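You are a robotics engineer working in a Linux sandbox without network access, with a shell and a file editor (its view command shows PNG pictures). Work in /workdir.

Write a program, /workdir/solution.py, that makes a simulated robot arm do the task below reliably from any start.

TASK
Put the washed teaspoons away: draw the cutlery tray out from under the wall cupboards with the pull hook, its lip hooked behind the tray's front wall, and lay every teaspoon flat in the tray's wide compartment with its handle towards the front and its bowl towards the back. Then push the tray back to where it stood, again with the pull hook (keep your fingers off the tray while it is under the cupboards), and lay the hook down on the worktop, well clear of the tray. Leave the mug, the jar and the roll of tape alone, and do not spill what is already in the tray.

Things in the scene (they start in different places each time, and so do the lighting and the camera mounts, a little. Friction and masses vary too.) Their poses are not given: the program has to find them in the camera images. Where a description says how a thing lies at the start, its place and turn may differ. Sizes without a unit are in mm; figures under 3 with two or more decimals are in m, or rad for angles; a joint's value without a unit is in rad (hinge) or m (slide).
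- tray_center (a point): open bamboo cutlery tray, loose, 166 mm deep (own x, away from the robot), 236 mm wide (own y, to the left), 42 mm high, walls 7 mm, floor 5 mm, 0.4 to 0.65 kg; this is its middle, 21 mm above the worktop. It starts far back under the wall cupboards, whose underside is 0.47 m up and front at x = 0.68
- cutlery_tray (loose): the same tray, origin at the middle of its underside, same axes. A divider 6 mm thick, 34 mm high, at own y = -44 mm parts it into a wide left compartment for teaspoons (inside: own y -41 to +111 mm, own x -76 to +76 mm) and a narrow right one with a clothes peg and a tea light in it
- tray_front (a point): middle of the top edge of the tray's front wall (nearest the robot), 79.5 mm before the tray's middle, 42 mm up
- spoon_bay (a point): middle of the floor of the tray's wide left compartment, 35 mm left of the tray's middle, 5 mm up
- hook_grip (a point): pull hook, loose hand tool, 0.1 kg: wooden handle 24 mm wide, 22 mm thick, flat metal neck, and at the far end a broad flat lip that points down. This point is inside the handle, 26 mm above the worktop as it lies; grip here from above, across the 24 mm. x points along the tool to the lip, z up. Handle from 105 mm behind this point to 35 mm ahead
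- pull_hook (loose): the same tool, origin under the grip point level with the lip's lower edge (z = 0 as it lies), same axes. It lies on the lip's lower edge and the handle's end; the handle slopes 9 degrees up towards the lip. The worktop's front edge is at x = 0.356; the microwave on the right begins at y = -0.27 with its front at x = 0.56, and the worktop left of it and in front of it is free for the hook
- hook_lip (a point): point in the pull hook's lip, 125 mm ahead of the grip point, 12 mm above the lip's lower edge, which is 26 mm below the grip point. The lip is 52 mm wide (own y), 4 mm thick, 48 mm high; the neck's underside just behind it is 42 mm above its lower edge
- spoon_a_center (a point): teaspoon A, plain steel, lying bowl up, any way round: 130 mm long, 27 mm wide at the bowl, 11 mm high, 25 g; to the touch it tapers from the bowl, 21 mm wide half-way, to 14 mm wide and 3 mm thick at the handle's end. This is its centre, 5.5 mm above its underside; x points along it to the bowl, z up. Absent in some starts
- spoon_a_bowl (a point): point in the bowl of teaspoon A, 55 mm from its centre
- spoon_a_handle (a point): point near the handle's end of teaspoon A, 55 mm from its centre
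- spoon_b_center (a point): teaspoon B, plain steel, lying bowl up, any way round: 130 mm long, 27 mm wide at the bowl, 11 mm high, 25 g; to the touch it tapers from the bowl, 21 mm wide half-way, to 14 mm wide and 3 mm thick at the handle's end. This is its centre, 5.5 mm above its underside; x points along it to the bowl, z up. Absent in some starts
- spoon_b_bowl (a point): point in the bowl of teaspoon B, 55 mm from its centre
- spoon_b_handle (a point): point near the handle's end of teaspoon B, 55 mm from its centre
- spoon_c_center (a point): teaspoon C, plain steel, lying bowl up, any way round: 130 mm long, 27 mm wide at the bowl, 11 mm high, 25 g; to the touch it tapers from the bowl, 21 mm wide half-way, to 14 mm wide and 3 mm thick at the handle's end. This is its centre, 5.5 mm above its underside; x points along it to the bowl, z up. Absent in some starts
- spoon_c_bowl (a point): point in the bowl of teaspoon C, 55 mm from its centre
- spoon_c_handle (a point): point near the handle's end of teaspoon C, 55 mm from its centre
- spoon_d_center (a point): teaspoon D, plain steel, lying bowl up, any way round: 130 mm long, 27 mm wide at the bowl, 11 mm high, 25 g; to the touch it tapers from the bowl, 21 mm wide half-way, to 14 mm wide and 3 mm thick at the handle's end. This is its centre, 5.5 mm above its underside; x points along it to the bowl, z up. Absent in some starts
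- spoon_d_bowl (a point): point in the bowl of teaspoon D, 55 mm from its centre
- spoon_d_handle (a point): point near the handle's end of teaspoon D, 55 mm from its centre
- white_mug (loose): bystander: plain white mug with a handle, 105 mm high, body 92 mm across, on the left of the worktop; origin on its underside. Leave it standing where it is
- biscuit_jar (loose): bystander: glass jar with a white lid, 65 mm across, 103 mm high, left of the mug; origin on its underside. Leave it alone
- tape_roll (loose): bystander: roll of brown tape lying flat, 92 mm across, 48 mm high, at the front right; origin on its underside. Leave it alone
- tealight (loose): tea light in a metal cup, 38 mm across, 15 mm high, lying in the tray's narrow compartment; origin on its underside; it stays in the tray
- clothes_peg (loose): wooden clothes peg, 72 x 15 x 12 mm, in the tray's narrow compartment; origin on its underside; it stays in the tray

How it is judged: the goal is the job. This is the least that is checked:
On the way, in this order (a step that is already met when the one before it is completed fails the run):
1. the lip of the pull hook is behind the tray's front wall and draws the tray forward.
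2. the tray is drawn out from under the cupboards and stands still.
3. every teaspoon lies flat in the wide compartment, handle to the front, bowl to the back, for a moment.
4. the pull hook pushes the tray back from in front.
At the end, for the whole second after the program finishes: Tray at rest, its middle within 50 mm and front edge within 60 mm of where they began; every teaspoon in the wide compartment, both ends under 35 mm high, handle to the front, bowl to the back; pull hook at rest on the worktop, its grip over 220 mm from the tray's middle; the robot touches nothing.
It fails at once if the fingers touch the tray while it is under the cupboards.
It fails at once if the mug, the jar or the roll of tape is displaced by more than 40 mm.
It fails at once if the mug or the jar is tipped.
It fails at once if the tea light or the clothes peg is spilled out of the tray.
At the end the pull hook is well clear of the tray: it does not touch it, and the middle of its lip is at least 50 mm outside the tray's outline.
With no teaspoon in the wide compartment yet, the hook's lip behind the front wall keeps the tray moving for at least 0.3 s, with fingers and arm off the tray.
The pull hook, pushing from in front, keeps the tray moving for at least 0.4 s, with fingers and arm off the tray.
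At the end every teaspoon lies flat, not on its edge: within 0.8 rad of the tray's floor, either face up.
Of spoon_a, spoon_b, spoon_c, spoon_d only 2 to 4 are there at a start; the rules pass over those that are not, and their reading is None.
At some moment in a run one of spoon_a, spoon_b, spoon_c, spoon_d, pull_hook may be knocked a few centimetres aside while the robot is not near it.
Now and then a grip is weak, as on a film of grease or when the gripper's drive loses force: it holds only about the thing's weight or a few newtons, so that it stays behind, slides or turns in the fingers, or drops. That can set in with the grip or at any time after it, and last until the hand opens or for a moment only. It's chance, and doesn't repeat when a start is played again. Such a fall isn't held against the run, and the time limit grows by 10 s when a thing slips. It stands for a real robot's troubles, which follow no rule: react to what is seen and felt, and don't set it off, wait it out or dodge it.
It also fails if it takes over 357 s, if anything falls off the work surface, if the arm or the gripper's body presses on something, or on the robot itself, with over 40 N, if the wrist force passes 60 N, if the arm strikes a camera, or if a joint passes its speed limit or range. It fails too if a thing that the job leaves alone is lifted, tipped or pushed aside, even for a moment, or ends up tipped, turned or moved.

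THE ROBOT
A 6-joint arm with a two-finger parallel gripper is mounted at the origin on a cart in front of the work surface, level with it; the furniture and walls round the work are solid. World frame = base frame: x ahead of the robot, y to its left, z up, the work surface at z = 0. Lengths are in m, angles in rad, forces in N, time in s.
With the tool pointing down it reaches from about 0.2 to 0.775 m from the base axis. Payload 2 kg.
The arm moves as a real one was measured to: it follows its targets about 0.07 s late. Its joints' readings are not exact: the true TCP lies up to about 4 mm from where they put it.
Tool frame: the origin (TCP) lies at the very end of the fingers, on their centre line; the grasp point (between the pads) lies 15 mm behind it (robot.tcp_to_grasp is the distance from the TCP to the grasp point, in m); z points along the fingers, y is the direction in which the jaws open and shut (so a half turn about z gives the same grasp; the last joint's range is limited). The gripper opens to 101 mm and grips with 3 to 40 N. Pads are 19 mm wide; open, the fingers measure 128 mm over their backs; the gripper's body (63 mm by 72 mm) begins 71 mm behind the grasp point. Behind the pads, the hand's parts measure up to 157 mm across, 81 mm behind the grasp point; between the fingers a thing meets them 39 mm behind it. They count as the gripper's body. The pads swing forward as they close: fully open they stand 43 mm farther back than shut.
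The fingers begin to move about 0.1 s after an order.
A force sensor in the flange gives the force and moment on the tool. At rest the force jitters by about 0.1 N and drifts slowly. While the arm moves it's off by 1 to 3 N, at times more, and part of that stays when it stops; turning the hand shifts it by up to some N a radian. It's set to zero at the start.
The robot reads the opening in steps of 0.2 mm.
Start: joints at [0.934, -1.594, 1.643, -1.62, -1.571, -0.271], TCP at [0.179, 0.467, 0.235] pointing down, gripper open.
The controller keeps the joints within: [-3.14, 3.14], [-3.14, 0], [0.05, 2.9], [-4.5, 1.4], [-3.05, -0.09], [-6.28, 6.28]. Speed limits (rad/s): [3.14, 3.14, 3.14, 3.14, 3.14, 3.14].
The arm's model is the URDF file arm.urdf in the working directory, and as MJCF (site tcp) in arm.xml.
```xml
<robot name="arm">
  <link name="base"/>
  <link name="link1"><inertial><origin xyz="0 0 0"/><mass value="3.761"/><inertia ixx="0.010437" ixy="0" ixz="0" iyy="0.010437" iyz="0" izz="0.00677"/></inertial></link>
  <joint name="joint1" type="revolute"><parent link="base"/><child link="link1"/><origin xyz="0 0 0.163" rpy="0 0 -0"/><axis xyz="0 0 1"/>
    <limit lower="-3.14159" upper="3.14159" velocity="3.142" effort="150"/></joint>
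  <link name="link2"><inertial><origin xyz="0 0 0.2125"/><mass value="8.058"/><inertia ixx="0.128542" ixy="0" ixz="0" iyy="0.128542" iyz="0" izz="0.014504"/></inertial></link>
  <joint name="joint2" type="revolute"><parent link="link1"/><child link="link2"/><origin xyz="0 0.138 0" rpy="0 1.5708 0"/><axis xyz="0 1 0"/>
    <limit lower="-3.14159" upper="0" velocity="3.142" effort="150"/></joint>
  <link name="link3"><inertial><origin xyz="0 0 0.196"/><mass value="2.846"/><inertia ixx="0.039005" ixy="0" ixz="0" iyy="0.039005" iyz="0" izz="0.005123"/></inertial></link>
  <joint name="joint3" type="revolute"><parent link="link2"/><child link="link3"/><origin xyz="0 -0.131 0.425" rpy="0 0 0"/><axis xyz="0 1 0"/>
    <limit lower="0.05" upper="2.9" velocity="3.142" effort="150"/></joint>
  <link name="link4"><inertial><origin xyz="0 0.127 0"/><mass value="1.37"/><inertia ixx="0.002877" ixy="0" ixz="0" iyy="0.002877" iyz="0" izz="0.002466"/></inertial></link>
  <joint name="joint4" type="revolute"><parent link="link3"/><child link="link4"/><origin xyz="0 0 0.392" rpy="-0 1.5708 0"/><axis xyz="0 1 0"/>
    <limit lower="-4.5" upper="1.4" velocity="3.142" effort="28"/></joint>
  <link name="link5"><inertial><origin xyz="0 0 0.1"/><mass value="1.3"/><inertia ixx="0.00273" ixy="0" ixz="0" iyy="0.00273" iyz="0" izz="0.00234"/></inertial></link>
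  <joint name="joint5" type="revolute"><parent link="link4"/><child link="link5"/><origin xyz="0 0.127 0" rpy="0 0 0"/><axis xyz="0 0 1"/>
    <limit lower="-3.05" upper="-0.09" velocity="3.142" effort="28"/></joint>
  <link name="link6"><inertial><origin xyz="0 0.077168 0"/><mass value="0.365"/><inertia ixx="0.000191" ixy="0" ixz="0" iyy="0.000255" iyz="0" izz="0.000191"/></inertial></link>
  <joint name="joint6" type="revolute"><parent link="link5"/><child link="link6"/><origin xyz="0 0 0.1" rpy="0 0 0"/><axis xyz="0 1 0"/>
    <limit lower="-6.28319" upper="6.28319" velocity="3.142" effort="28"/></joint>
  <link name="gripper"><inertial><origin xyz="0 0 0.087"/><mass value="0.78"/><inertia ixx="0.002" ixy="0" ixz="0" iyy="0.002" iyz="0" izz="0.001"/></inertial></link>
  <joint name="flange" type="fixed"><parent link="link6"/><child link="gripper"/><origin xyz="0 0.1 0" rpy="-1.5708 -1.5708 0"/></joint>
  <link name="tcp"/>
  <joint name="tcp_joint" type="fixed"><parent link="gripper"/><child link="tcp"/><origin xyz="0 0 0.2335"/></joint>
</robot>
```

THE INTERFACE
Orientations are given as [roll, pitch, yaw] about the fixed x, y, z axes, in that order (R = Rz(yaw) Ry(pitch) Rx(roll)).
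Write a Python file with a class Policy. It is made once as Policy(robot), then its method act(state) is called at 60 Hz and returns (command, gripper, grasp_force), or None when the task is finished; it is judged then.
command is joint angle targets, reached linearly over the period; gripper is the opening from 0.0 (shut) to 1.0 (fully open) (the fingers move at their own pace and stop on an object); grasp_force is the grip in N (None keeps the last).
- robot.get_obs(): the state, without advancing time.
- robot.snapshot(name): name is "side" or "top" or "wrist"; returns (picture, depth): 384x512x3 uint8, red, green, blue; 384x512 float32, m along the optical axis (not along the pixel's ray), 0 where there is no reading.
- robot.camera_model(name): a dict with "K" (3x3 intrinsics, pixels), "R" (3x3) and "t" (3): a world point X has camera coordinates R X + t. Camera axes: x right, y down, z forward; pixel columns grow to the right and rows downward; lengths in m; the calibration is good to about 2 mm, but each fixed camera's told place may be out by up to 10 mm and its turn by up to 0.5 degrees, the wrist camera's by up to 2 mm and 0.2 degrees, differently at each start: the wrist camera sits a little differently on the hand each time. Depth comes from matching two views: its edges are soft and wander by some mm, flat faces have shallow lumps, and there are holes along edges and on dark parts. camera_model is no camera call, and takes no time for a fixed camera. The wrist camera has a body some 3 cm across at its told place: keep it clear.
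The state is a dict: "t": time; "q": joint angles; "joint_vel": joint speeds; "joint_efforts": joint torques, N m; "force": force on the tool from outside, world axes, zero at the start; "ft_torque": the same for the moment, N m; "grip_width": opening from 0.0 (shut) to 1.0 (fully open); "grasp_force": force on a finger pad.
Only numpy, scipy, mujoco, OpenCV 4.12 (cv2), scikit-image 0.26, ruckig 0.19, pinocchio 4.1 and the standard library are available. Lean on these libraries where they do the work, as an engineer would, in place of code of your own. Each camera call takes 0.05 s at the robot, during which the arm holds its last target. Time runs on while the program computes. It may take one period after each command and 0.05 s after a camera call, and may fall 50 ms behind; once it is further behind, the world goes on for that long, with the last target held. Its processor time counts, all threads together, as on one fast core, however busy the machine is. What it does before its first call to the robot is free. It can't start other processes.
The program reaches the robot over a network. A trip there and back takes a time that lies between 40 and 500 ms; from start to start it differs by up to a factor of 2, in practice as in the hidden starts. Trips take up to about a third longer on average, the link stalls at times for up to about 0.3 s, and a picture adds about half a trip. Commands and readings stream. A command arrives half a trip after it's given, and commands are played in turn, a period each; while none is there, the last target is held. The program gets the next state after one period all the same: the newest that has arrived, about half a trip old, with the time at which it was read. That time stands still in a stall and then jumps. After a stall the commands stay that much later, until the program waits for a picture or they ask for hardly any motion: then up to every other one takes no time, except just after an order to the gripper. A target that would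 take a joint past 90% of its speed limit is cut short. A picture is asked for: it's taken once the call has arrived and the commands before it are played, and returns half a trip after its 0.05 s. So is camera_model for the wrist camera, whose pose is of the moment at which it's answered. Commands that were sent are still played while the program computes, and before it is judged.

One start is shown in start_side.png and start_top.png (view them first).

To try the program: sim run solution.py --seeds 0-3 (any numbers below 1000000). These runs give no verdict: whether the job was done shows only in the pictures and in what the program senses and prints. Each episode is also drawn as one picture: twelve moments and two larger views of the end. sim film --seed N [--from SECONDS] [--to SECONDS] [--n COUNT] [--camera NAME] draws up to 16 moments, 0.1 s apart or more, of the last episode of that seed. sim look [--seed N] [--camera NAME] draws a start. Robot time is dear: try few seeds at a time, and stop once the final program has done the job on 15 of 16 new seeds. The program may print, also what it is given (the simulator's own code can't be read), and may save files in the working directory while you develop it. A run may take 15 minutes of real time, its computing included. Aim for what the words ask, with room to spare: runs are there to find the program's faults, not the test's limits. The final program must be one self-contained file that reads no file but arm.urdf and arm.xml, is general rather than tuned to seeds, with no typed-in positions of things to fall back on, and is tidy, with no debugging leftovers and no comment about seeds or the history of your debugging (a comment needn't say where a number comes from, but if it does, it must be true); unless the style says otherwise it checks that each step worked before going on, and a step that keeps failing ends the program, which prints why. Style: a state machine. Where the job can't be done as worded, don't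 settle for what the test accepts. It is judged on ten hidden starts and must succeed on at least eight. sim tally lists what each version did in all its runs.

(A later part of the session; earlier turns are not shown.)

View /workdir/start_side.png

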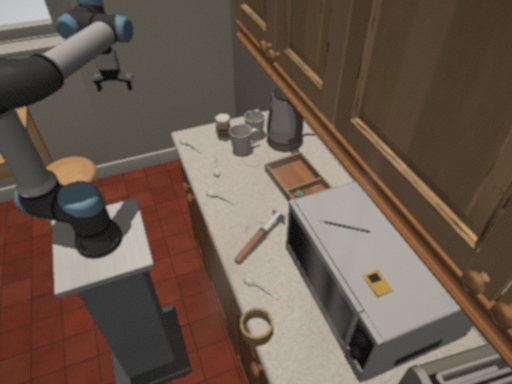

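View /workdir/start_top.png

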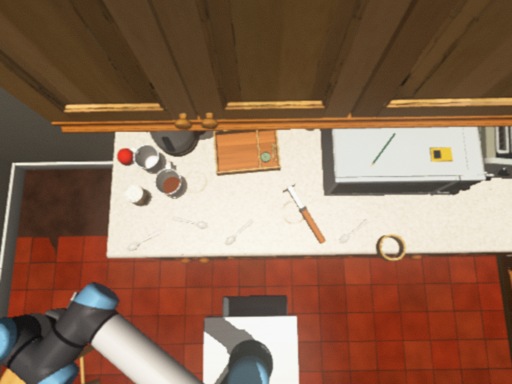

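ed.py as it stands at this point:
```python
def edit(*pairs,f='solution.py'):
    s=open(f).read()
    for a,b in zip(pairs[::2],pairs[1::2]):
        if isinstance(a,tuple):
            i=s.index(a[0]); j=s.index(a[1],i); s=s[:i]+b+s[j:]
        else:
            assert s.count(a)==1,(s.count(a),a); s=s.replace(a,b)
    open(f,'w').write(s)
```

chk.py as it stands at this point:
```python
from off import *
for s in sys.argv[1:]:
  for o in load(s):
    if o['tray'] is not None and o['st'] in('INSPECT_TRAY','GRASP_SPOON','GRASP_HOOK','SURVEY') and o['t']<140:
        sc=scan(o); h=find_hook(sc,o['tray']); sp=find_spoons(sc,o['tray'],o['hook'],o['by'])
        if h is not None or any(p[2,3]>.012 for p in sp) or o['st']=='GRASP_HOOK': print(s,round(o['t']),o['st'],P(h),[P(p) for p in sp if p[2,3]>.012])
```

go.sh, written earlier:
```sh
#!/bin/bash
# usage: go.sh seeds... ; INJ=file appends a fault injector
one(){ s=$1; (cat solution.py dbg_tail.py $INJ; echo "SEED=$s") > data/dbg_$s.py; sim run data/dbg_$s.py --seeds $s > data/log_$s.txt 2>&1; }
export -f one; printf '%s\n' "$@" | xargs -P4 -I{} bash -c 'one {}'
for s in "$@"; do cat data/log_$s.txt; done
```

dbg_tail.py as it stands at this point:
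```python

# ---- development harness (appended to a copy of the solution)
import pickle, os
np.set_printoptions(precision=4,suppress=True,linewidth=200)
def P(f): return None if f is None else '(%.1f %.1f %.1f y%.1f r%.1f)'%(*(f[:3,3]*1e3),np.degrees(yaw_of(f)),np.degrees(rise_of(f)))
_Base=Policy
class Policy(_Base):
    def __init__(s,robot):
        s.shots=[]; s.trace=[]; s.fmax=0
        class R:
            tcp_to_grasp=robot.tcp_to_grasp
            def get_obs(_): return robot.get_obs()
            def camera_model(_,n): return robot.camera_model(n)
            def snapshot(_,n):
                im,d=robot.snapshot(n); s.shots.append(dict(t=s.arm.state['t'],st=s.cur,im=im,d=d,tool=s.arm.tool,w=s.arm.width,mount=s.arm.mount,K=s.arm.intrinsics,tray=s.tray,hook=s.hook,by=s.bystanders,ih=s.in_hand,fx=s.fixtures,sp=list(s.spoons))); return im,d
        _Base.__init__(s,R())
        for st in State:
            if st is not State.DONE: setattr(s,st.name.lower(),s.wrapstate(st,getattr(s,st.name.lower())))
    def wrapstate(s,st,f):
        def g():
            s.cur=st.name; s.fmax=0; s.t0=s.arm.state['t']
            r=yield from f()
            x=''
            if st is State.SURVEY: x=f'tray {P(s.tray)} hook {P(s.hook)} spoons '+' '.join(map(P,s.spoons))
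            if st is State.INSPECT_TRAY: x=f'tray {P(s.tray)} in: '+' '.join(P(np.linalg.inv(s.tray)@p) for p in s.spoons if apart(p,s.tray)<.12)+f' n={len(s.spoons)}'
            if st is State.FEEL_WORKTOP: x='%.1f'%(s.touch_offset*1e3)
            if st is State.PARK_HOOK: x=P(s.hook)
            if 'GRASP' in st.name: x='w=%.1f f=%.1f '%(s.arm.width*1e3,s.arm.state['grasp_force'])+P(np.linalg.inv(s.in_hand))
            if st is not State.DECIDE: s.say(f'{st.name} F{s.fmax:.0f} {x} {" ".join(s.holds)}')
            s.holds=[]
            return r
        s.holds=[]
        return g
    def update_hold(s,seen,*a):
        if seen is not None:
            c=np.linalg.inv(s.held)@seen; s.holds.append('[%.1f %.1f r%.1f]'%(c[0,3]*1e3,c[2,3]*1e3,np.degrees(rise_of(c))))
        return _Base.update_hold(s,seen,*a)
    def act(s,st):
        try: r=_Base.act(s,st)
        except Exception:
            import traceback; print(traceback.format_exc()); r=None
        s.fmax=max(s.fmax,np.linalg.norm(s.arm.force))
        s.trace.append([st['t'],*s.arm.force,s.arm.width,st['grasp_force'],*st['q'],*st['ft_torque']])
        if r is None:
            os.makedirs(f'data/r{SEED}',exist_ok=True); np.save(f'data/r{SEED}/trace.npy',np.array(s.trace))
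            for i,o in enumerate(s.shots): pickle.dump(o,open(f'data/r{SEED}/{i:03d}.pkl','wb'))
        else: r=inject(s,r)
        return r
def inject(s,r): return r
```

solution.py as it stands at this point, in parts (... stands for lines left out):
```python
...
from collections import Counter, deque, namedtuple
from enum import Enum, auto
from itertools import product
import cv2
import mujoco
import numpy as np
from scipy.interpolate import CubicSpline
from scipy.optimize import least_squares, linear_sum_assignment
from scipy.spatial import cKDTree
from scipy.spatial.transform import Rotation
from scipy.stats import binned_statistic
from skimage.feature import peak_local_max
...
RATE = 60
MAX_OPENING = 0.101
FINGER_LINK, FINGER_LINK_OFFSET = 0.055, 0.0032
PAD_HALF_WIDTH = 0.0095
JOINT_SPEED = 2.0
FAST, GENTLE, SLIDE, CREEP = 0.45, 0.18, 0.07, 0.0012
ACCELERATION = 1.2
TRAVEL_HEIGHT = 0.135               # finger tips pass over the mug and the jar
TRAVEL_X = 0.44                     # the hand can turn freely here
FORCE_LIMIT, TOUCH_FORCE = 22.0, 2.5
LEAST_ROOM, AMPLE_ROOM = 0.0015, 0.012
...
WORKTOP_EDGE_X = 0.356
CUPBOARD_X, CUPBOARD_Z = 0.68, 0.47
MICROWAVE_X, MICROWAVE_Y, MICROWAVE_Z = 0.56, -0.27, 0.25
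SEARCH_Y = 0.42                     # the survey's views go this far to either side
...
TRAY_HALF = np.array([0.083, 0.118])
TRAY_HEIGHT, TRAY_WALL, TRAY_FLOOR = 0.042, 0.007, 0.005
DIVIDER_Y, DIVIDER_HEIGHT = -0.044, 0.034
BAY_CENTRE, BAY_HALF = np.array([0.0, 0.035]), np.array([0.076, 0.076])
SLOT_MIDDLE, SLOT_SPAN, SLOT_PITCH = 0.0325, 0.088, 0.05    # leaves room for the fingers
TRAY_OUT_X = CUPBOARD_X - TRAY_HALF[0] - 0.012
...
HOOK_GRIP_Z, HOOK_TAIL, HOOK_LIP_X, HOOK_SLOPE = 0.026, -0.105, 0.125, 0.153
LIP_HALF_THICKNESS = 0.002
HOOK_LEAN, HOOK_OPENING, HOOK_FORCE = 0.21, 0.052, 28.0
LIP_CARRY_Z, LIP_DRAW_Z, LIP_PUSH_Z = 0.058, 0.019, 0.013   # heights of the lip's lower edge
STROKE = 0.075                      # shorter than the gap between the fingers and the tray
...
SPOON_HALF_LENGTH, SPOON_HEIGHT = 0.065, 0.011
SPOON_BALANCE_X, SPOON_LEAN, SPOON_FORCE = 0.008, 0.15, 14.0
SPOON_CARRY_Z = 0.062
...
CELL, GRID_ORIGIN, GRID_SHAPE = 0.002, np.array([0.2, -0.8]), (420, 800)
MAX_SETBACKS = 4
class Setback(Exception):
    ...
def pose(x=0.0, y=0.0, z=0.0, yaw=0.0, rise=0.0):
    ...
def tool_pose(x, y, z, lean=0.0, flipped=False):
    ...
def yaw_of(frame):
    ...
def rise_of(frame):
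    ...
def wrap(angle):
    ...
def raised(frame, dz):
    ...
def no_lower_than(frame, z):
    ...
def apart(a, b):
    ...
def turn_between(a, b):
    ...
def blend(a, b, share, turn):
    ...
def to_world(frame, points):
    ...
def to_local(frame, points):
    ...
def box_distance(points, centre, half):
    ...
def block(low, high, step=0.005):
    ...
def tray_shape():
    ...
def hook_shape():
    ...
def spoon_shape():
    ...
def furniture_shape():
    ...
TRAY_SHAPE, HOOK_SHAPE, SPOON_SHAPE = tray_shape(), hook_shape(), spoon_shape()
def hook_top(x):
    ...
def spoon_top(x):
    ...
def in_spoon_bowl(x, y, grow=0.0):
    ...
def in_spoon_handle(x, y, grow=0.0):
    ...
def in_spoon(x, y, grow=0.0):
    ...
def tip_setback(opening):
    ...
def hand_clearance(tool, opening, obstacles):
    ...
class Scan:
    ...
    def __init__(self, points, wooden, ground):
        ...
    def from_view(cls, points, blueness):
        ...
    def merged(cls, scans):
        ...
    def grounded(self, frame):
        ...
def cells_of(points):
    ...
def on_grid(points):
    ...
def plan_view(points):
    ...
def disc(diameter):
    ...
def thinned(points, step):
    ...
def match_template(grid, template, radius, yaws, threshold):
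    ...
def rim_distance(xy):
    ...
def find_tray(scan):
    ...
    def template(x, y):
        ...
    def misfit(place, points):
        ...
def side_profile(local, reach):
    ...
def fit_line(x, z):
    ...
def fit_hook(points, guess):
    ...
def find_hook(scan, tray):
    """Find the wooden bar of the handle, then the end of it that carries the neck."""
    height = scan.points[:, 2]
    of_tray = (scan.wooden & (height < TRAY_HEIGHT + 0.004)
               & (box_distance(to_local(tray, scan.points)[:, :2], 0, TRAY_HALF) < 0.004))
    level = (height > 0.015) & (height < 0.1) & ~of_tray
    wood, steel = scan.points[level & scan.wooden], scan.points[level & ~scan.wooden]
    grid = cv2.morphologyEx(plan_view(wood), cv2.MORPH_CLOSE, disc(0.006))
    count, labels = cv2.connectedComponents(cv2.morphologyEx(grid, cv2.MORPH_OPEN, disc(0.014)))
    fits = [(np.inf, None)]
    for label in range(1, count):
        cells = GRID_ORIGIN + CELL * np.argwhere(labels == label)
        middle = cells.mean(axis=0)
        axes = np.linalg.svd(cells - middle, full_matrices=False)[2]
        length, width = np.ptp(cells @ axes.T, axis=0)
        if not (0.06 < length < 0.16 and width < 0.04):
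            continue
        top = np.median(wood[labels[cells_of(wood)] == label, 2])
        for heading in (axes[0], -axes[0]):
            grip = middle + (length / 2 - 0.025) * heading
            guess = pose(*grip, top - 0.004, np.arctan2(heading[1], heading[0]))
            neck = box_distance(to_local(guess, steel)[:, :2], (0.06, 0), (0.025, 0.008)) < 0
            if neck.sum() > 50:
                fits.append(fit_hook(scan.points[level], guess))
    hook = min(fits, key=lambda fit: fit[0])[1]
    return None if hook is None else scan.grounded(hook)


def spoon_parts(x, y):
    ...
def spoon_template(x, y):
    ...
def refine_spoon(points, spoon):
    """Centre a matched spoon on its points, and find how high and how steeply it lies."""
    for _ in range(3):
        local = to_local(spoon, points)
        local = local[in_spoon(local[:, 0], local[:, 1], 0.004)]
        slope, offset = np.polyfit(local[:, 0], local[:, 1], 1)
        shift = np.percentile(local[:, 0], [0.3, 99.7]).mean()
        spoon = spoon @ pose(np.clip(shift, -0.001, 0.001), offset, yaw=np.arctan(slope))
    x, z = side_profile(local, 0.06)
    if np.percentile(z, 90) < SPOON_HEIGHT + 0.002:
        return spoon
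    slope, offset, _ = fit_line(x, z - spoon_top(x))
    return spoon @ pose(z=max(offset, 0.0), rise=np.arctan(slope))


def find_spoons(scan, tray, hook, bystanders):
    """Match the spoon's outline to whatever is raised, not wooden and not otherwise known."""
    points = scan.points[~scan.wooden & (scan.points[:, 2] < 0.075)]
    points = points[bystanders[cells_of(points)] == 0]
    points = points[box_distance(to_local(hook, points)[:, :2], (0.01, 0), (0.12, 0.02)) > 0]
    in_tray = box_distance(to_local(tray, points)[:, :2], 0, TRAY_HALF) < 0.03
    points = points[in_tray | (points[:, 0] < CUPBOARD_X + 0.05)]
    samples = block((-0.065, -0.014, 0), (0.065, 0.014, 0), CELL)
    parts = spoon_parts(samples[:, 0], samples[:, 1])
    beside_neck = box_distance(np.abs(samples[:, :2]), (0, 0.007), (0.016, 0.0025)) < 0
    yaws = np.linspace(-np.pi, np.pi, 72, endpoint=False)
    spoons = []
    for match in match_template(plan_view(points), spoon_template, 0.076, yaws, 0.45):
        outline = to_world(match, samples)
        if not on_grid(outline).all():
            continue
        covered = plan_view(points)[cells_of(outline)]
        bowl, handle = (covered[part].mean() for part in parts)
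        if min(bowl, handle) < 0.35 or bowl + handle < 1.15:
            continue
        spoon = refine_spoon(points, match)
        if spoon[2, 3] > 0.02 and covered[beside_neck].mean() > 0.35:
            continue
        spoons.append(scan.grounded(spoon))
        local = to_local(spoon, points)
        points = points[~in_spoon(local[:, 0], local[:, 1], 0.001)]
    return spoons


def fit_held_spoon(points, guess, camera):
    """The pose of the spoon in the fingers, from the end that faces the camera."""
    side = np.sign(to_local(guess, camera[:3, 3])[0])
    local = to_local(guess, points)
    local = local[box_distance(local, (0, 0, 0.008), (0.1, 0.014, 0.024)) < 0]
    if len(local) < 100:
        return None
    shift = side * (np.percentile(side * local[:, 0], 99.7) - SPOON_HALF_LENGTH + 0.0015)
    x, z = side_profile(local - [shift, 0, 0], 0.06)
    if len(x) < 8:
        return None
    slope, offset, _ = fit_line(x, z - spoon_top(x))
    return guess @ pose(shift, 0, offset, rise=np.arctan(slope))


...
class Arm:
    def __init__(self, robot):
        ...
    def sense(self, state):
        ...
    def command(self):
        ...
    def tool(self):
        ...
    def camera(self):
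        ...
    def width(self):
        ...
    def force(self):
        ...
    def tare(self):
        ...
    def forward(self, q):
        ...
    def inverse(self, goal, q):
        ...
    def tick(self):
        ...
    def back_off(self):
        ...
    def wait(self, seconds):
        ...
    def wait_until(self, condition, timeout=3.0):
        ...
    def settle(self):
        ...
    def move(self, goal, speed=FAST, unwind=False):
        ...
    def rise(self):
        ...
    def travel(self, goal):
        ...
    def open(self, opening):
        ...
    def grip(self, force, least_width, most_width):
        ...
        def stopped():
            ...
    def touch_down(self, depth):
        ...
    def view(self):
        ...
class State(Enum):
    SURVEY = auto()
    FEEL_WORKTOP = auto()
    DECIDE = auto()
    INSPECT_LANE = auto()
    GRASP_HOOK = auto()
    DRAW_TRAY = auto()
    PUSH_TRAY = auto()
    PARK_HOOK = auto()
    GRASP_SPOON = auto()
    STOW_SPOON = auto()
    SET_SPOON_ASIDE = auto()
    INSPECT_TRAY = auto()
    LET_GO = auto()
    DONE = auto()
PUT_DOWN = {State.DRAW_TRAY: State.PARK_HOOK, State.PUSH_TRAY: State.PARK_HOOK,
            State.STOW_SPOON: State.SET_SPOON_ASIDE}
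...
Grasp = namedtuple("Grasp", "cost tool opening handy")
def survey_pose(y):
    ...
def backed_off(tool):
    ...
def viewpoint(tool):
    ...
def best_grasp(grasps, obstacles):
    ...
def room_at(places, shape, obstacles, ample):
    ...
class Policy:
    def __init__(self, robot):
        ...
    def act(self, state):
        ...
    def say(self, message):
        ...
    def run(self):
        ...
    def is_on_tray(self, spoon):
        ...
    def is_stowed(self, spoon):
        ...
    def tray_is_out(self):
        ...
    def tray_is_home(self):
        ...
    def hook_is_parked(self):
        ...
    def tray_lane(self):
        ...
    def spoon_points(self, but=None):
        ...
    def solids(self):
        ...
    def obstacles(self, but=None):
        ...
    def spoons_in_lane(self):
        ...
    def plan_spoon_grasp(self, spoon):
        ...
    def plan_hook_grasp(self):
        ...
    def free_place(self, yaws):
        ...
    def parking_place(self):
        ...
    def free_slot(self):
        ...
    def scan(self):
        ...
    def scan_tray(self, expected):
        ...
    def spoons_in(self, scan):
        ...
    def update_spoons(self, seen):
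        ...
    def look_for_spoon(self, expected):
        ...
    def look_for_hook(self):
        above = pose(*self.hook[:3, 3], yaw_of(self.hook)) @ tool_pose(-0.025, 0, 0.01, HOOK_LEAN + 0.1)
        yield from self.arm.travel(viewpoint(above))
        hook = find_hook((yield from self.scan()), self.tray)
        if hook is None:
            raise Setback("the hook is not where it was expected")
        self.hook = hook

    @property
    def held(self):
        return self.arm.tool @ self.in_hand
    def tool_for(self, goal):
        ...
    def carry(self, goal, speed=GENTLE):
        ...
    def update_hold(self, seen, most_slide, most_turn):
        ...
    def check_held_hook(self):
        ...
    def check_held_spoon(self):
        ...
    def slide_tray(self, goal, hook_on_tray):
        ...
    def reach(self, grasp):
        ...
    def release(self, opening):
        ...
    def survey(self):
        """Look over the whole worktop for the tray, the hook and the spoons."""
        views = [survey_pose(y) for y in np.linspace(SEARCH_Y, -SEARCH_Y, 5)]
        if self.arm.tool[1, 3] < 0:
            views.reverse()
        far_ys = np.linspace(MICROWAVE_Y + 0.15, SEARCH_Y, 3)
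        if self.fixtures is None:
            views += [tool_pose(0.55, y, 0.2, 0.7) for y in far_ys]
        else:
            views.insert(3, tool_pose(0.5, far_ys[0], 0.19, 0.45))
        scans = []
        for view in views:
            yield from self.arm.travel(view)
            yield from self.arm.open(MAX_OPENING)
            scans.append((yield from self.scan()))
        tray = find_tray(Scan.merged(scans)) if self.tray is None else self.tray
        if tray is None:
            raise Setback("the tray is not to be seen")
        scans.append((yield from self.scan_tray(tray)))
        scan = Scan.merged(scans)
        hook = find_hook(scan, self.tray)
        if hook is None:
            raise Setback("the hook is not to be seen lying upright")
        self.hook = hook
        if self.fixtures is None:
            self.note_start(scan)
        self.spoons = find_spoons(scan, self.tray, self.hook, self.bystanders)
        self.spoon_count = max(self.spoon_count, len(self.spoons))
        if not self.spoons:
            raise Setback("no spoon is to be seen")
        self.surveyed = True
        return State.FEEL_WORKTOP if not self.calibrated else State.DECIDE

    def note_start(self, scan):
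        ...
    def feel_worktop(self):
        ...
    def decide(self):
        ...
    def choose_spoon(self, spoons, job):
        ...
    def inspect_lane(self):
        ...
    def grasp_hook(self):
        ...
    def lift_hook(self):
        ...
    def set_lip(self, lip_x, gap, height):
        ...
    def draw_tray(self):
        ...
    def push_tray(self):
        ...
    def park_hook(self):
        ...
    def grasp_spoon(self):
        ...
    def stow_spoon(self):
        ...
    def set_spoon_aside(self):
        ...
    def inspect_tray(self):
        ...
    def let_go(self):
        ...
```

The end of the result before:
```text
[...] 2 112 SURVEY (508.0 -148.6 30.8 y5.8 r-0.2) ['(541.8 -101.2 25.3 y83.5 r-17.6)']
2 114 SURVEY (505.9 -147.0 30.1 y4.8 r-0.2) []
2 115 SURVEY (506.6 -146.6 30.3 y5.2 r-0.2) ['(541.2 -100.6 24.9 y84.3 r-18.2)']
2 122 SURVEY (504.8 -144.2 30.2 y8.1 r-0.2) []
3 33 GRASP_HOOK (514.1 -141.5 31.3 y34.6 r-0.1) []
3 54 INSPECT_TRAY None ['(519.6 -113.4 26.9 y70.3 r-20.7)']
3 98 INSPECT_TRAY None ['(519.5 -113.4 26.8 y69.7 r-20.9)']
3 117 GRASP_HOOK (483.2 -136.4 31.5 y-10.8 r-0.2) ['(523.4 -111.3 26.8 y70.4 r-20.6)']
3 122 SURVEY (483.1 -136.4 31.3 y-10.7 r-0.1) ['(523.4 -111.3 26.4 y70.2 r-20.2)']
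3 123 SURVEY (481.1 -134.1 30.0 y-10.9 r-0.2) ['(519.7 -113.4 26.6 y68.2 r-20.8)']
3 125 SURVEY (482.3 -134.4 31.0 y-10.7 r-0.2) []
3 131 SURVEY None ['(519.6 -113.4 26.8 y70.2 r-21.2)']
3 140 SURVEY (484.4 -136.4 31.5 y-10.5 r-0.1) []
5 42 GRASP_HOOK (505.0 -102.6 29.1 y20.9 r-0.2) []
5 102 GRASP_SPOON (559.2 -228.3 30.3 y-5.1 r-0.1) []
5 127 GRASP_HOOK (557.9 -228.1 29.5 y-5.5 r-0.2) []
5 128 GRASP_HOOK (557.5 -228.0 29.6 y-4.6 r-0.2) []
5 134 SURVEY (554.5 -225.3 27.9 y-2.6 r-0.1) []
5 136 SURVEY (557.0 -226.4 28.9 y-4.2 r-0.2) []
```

```bash
cd /workdir; python - <<'E'
from ed import edit
edit(
'''how high and how steeply it lies."""''','''how high and how steeply it lies.

    Returns None if the points stand high and are not shaped like a spoon from the side.
    """''',
"""    slope, offset, _ = fit_line(x, z - spoon_top(x))
    return spoon @""","""    slope, offset, misfit = fit_line(x, z - spoon_top(x))
    if z.max() > 0.025 and (len(x) < 29 or misfit > 0.003):
        return None
    return spoon @""",
"        if spoon[2, 3] > 0.02 and covered[beside_neck].mean() > 0.35:","        if spoon is None or (spoon[2, 3] > 0.02 and covered[beside_neck].mean() > 0.35):",
"""    return None if hook is None else scan.grounded(hook)
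""","""    if hook is None:
        return None
    x, y, z = to_local(hook, scan.points[level]).T
    ridge = (np.abs(x) < 0.1) & (np.abs(y) < 0.015) & (np.abs(z - hook_top(x)) < 0.002)
    slope, offset = np.polyfit(x[ridge], y[ridge], 1)
    return scan.grounded(hook @ pose(y=offset, yaw=np.arctan(slope)))
""")
edit("x='%.1f'%(s.touch_offset*1e3)","x='%.1f'%(s.arm.mount[2,3]*1e3+174.3)",f='dbg_tail.py')
E
python chk.py 2 3; ./go.sh 2 3 5 6
```

```text
2 46 GRASP_HOOK (513.6 -154.1 30.8 y3.0 r-0.1) []
2 68 INSPECT_TRAY (505.6 -145.7 30.2 y5.7 r-0.2) []
2 85 INSPECT_TRAY (505.3 -145.9 30.3 y5.7 r-0.0) []
2 103 INSPECT_TRAY (503.9 -145.9 30.1 y5.8 r-0.1) []
2 105 GRASP_SPOON (506.2 -147.5 30.5 y5.4 r-0.1) []
2 107 GRASP_SPOON (508.1 -147.1 31.3 y5.5 r-0.2) []
2 112 SURVEY (508.0 -148.6 30.8 y5.5 r-0.2) []
2 114 SURVEY (505.9 -146.7 30.1 y5.3 r-0.2) []
2 115 SURVEY (506.6 -146.6 30.3 y5.5 r-0.2) []
2 122 SURVEY (505.0 -146.0 30.2 y6.0 r-0.2) []
3 33 GRASP_HOOK (514.0 -141.4 31.3 y34.7 r-0.1) []
3 117 GRASP_HOOK (483.3 -135.9 31.5 y-10.4 r-0.2) []
3 122 SURVEY (483.2 -135.9 31.3 y-10.4 r-0.1) []
3 123 SURVEY (481.1 -134.5 30.0 y-10.8 r-0.2) []
3 125 SURVEY (482.3 -134.3 31.0 y-10.5 r-0.2) []
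3 140 SURVEY (484.5 -136.2 31.5 y-10.4 r-0.1) []
seed 2: ran (167.87 s, 5.28 s of it while the program computed)
  peaks (forces smoothed over 0.04 s; joint_speed as a share of its limit): {'wrist_N': 13.12, 'joint_speed': 0.62}
  printed:
     19.0 s  SURVEY F5 tray (763.8 -1.6 3.0 y-6.2 r0.0) hook (511.6 -152.9 29.9 y3.3 r-0.2) spoons (496.6 425.8 3.6 y-120.1 r0.0) (466.9 60.7 2.2 y4.8 r0.0) (463.4 200.1 2.7 y-108.4 r0.0) 
     31.9 s  FEEL_WORKTOP F14 1.7 
     37.0 s  GRASP_SPOON F5 w=21.3 f=12.5 (8.0 -0.0 0.9 y-0.0 r8.6) 
     44.1 s  SET_SPOON_ASIDE F4  
     47.0 s  INSPECT_LANE F3  
     51.2 s  GRASP_HOOK F4 w=23.3 f=25.5 (3.1 -0.0 -14.7 y-0.0 r12.0) 
     62.7 s  DRAW_TRAY F4  [1.8 -0.1 r0.0] [-1.2 -0.2 r-0.0] [1.8 0.2 r-0.0] [-1.2 -0.1 r-0.0] [1.8 0.2 r0.0]
     69.2 s  PARK_HOOK F4 (476.3 -185.8 28.7 y0.2 r0.0) [-1.2 -0.2 r0.0]
     71.6 s  INSPECT_TRAY F3 tray (581.2 8.6 1.4 y0.1 r0.0) in:  n=3 
     77.7 s  GRASP_SPOON F8 w=21.5 f=12.5 (8.0 -0.0 0.9 y-0.0 r8.6) 
     85.0 s  STOW_SPOON F5  [-1.5 -0.9 r0.8] [0.1 0.1 r0.2]
     87.8 s  INSPECT_TRAY F3 tray (581.3 8.4 1.4 y0.2 r0.0) in: (0.5 -11.9 4.8 y-0.7 r0.3) n=3 
     94.9 s  GRASP_SPOON F5 w=21.5 f=12.7 (8.0 0.0 0.9 y0.0 r8.6) 
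    102.8 s  STOW_SPOON F4  [-1.6 -0.8 r0.5] [0.2 0.2 r0.4]
    105.7 s  INSPECT_TRAY F3 tray (581.1 8.5 1.4 y0.3 r0.0) in: (0.6 -11.9 4.9 y-0.7 r0.3) (2.0 76.3 5.0 y-0.8 r-0.1) n=3 
    113.7 s  GRASP_SPOON F4 w=24.6 f=12.7 (34.0 0.0 0.9 y0.0 r8.6) 
    122.3 s  STOW_SPOON F4  [-1.8 -1.1 r0.4] [0.3 0.1 r0.2]
    125.2 s  INSPECT_TRAY F3 tray (581.2 8.4 1.4 y0.1 r0.0) in: (1.6 76.3 5.1 y-0.6 r-0.1) (1.3 32.8 4.9 y-1.0 r-0.0) (0.5 -11.9 4.9 y-0.5 r0.0) n=3 
    139.3 s  SURVEY F3 tray (581.2 8.4 1.5 y0.2 r0.0) hook (436.3 -140.0 26.3 y2.1 r0.8) spoons (580.8 -3.8 6.2 y0.2 r0.1) (581.5 40.8 6.4 y-0.1 r-0.0) (582.2 84.5 6.5 y0.0 r-0.0) 
    144.2 s  GRASP_HOOK F6 w=23.3 f=24.7 (3.1 0.0 -14.7 y-0.0 r12.0) 
    156.0 s  PUSH_TRAY F4  [1.7 -0.3 r0.1] [-1.2 -0.1 r-0.0] [1.8 0.2 r0.1] [-1.2 -0.2 r0.0] [1.7 0.3 r-0.0]
    162.5 s  PARK_HOOK F4 (476.5 -185.6 28.7 y-0.1 r-0.1) [-1.2 -0.2 r-0.1]
    166.0 s  INSPECT_TRAY F3 tray (759.2 -1.2 1.5 y-6.0 r0.0) in: (3.9 77.0 5.0 y-0.5 r-0.4) (3.2 33.4 5.0 y-0.9 r-0.3) (2.5 -11.4 4.8 y-0.5 r-0.2) n=3 
    166.4 s  finished: 3 of 3 spoons seen in the tray, which is 5 mm from where it stood
seed 2 drawn, picture: /workdir/pics/film_17_2.png
1 run
seed 3: ran (152.17 s, 4.98 s of it while the program computed)
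  peaks (forces smoothed over 0.04 s; joint_speed as a share of its limit): {'wrist_N': 9.71, 'joint_speed': 0.6}
  printed:
     18.9 s  SURVEY F5 tray (739.0 -6.7 3.6 y0.6 r0.0) hook (513.9 -139.5 30.6 y35.6 r-0.1) spoons (462.6 421.9 4.2 y34.4 r0.0) (487.2 -348.6 2.8 y-37.2 r0.0) (490.9 257.8 3.3 y-38.5 r0.0) 
     30.6 s  FEEL_WORKTOP F10 1.9 
     32.9 s  INSPECT_LANE F3  
     37.4 s  GRASP_HOOK F5 w=23.3 f=25.5 (3.1 -0.0 -14.7 y-0.0 r12.0) 
     47.9 s  DRAW_TRAY F3  [-1.3 -0.4 r-0.0] [-1.3 -0.2 r0.0] [1.8 0.3 r-0.1] [-1.2 -0.1 r0.0] [1.8 0.3 r0.0]
     54.4 s  PARK_HOOK F3 (478.1 -195.0 29.4 y-0.3 r-0.2) [-1.2 -0.2 r-0.0]
     56.8 s  INSPECT_TRAY F3 tray (580.8 -6.9 1.6 y0.0 r0.0) in:  n=3 
     61.7 s  GRASP_SPOON F4 w=20.2 f=12.1 (-4.0 -0.0 0.9 y0.0 r8.6) 
     68.8 s  STOW_SPOON F3  [-1.3 -0.2 r0.7] [0.5 0.1 r0.0]
     71.5 s  INSPECT_TRAY F3 tray (580.8 -7.1 1.6 y-0.1 r0.0) in: (0.1 -10.6 4.8 y0.5 r-0.2) n=3 
     79.7 s  GRASP_SPOON F4 w=21.7 f=12.9 (8.0 0.0 0.9 y-180.0 r-8.6) 
     87.2 s  STOW_SPOON F5  [-2.3 -0.6 r1.0] [-0.4 0.1 r0.1]
     94.3 s  INSPECT_TRAY F4 tray (580.7 -7.0 1.6 y0.0 r0.0) in: (2.2 77.2 5.3 y0.3 r-0.0) (-0.1 -10.5 4.9 y0.5 r0.0) n=3 
    100.2 s  GRASP_SPOON F4 w=21.5 f=12.9 (8.0 0.0 0.9 y0.0 r8.6) 
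    107.5 s  STOW_SPOON F3  [-0.6 -0.3 r1.0] [-0.4 -0.1 r-0.2]
    110.5 s  INSPECT_TRAY F3 tray (580.7 -7.1 1.6 y-0.0 r0.0) in: (-0.1 -10.6 4.9 y0.5 r-0.3) (1.0 33.2 5.0 y0.7 r-0.2) (2.1 77.2 5.4 y0.3 r-0.0) n=3 
    125.3 s  SURVEY F7 tray (580.8 -7.1 1.6 y-0.0 r0.0) hook (455.8 -132.8 28.7 y-10.2 r-0.0) spoons (581.9 69.9 6.9 y0.8 r0.1) (580.1 -18.0 6.5 y1.1 r0.1) (580.8 25.8 6.7 y1.3 r0.1) 
    130.2 s  GRASP_HOOK F4 w=23.3 f=25.1 (3.1 0.0 -14.7 y0.0 r12.0) 
    141.1 s  PUSH_TRAY F3  [0.3 0.0 r0.0] [-1.2 -0.2 r-0.0] [1.8 0.3 r-0.0] [-1.2 -0.2 r-0.0] [-1.2 -0.3 r0.0]
    147.5 s  PARK_HOOK F3 (476.7 -194.9 29.1 y0.1 r-0.1) [1.7 0.3 r0.0]
    150.3 s  INSPECT_TRAY F2 tray (733.8 -6.5 2.0 y1.0 r0.0) in: (4.3 77.5 5.3 y0.4 r-0.3) (2.6 33.4 5.2 y0.7 r-0.4) (2.4 -10.3 4.8 y0.4 r-0.5) n=3 
    150.7 s  finished: 3 of 3 spoons seen in the tray, which is 5 mm from where it stood
seed 3 drawn, picture: /workdir/pics/film_18_3.png
1 run
seed 5: ran (171.37 s, 5.07 s of it while the program computed)
  peaks (forces smoothed over 0.04 s; joint_speed as a share of its limit): {'wrist_N': 7.9, 'joint_speed': 0.61}
  printed:
     18.7 s  SURVEY F3 tray (769.3 17.0 2.5 y-3.4 r0.0) hook (505.9 -102.0 29.6 y21.5 r-0.2) spoons (489.5 -382.7 2.2 y-14.6 r0.0) (495.4 29.1 0.9 y81.4 r0.0) (453.8 204.9 1.1 y-63.4 r0.0) 
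     29.7 s  FEEL_WORKTOP F8 -0.1 
     34.7 s  GRASP_SPOON F6 w=21.7 f=12.6 (8.0 -0.0 0.9 y-0.0 r8.6) 
     40.6 s  SET_SPOON_ASIDE F4  
     43.3 s  INSPECT_LANE F2  
     47.5 s  GRASP_HOOK F4 w=23.3 f=25.3 (3.1 -0.0 -14.7 y0.0 r12.0) 
     58.7 s  DRAW_TRAY F4  [0.3 0.0 r-0.1] [-1.2 -0.2 r0.0] [1.8 0.3 r-0.1] [-1.3 -0.2 r0.1] [1.8 0.3 r-0.0]
     65.2 s  PARK_HOOK F4 (477.8 -180.6 29.3 y0.1 r-0.2) [-1.2 -0.2 r0.1]
     67.6 s  INSPECT_TRAY F4 tray (581.1 23.0 1.6 y0.1 r0.0) in:  n=3 
     73.5 s  GRASP_SPOON F7 w=21.7 f=12.7 (8.0 0.0 0.9 y0.0 r8.6) 
     80.7 s  STOW_SPOON F4  [-1.0 -0.0 r0.8] [0.1 -0.2 r-0.1]
     83.5 s  INSPECT_TRAY F3 tray (581.2 22.9 1.6 y0.1 r0.0) in: (-0.1 -11.5 4.8 y-0.3 r-0.2) n=3 
     89.5 s  GRASP_SPOON F6 w=21.7 f=13.1 (8.0 0.0 0.9 y-0.0 r8.6) 
     96.5 s  STOW_SPOON F4  [-0.9 -0.0 r0.7] [0.1 -0.3 r-0.2]
     99.4 s  INSPECT_TRAY F4 tray (581.1 23.1 1.6 y0.1 r0.0) in: (1.8 76.7 5.4 y-0.5 r0.0) (0.2 -11.7 5.0 y-0.4 r0.0) n=3 
    108.0 s  GRASP_SPOON F5 w=21.5 f=13.0 (8.0 0.0 0.9 y-180.0 r-8.6) 
    120.9 s  STOW_SPOON F6  [-2.6 -0.4 r0.6] [-0.1 0.0 r0.0]
    128.5 s  INSPECT_TRAY F6 tray (581.1 23.1 1.6 y0.1 r0.0) in: (1.8 76.8 5.3 y-0.5 r0.1) (3.6 32.1 5.1 y1.1 r0.1) (0.1 -11.6 4.9 y-0.4 r-0.1) n=3 
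    142.3 s  SURVEY F4 tray (581.1 23.0 1.6 y0.1 r0.0) hook (495.5 -226.7 29.0 y-4.6 r-0.2) spoons (582.1 99.7 6.8 y0.3 r0.1) (581.1 11.0 6.7 y0.5 r0.3) (584.1 54.9 6.9 y1.8 r0.2) 
    147.1 s  GRASP_HOOK F4 w=23.3 f=25.7 (3.1 -0.0 -14.7 y-0.0 r12.0) 
    159.5 s  PUSH_TRAY F4  [-1.2 -0.2 r0.1] [1.8 0.4 r0.0] [-1.3 -0.2 r0.0] [0.3 -0.0 r0.0] [-1.2 -0.2 r-0.0]
    166.0 s  PARK_HOOK F4 (475.5 -180.5 28.9 y0.2 r-0.2) [1.7 0.3 r-0.0]
    169.5 s  INSPECT_TRAY F4 tray (763.7 17.5 2.5 y-3.2 r0.0) in: (2.7 -11.4 4.8 y-0.3 r-0.5) (5.3 32.4 5.2 y1.1 r-0.5) (3.4 77.2 5.6 y-0.4 r-0.1) n=3 
    169.9 s  finished: 3 of 3 spoons seen in the tray, which is 6 mm from where it stood
seed 5 drawn, picture: /workdir/pics/film_16_5.png
1 run
seed 6: ran (180.29 s, 6.64 s of it while the program computed)
  peaks (forces smoothed over 0.04 s; joint_speed as a share of its limit): {'wrist_N': 7.33, 'joint_speed': 0.6}
  printed:
     17.9 s  SURVEY F4 tray (740.3 10.2 5.0 y-2.1 r0.0) hook (472.3 -81.0 32.0 y25.5 r-0.1) spoons (429.4 -317.0 5.6 y51.0 r0.0) (476.4 34.1 4.2 y71.4 r0.0) (458.5 330.9 4.9 y3.2 r0.0) (482.0 193.5 4.4 y136.3 r0.0) 
     30.7 s  FEEL_WORKTOP F6 3.4 
     35.4 s  GRASP_SPOON F5 w=21.5 f=12.7 (8.0 0.0 0.9 y0.0 r8.6) 
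     41.1 s  SET_SPOON_ASIDE F4  
     43.6 s  INSPECT_LANE F6  
     49.3 s  GRASP_SPOON F8 w=21.7 f=12.8 (8.0 -0.0 0.9 y-0.0 r8.6) 
     56.9 s  SET_SPOON_ASIDE F8  
     58.6 s  INSPECT_LANE F2  
     62.7 s  GRASP_HOOK F3 w=23.3 f=25.5 (3.1 -0.0 -14.7 y-0.0 r12.0) 
     72.5 s  DRAW_TRAY F4  [-1.2 -0.7 r0.1] [1.8 0.3 r-0.0] [-1.3 -0.2 r-0.1] [0.3 0.0 r0.1] [-1.2 -0.1 r-0.0]
     78.7 s  PARK_HOOK F4 (475.1 -185.4 28.9 y0.1 r-0.1) [1.8 0.2 r0.1]
     81.0 s  INSPECT_TRAY F3 tray (580.6 13.4 1.7 y-0.1 r0.0) in:  n=4 
     87.0 s  GRASP_SPOON F9 w=19.5 f=15.0 (8.0 -0.0 0.9 y-0.0 r8.6) 
     93.9 s  STOW_SPOON F6  [3.6 0.1 r-0.1] [0.2 0.1 r0.1]
     96.7 s  INSPECT_TRAY F3 tray (580.5 13.3 1.7 y-0.0 r0.0) in: (-0.1 -12.0 4.7 y0.3 r-0.1) n=4 
    101.1 s  GRASP_SPOON F4 w=21.5 f=12.7 (8.0 -0.0 0.9 y-0.0 r8.6) 
    107.2 s  STOW_SPOON F4  [-0.3 -0.5 r1.1] [-0.2 -0.2 r-0.3]
    109.9 s  INSPECT_TRAY F2 tray (580.5 13.3 1.7 y-0.0 r0.0) in: (1.1 76.7 5.1 y-0.3 r-0.1) (-0.2 -12.0 4.8 y0.4 r-0.3) n=4 
    116.0 s  GRASP_SPOON F7 w=21.5 f=12.6 (8.0 0.0 0.9 y0.0 r8.6) 
    122.9 s  STOW_SPOON F5  [-1.1 -0.7 r1.1] [0.3 0.1 r0.1]
    125.5 s  INSPECT_TRAY F3 tray (580.4 13.2 1.7 y0.0 r0.0) in: (1.4 76.8 5.2 y-0.2 r-0.0) (0.6 17.9 4.7 y-0.3 r-0.3) (-0.1 -11.9 4.8 y0.3 r-0.1) n=4 
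    130.9 s  GRASP_SPOON F4 w=21.7 f=12.9 (8.0 -0.0 0.9 y-0.0 r8.6) 
    137.5 s  STOW_SPOON F6  [-1.6 -0.6 r1.0] [0.2 0.1 r0.4]
    140.2 s  INSPECT_TRAY F2 tray (580.6 13.4 1.7 y-0.0 r0.0) in: (0.9 76.6 5.2 y-0.4 r-0.1) (-0.2 -12.0 4.7 y0.5 r-0.1) (0.8 46.8 5.1 y-0.4 r-0.2) (0.5 17.9 4.9 y-0.1 r-0.3) n=4 
    153.5 s  SURVEY F3 tray (580.4 13.2 1.8 y-0.1 r0.0) hook (474.0 -184.3 28.8 y0.3 r-0.1) spoons (581.1 89.8 6.9 y-0.0 r0.1) (580.1 1.0 6.7 y1.0 r0.1) (580.6 60.1 6.9 y-0.0 r0.1) (580.3 30.8 6.8 y0.4 r0.1) 
    158.2 s  GRASP_HOOK F3 w=23.3 f=25.7 (3.1 0.0 -14.7 y0.0 r12.0) 
    169.0 s  PUSH_TRAY F5  [1.8 -0.2 r0.0] [-1.2 -0.1 r-0.0] [1.8 0.2 r0.1] [-1.2 -0.2 r-0.0] [-1.3 -0.3 r0.0]
    175.3 s  PARK_HOOK F4 (477.2 -185.0 29.0 y0.1 r-0.2) [1.8 0.3 r-0.1]
    178.5 s  INSPECT_TRAY F3 tray (734.7 10.5 2.1 y-1.9 r0.0) in: (0.8 -11.7 4.7 y0.5 r-0.2) (3.2 76.8 5.4 y-0.4 r-0.2) (2.6 18.3 5.1 y0.2 r-0.2) (3.1 47.3 5.2 y-0.3 r-0.5) n=4 
    178.9 s  finished: 4 of 4 spoons seen in the tray, which is 6 mm from where it stood
seed 6 drawn, picture: /workdir/pics/film_15_6.png
1 run
```

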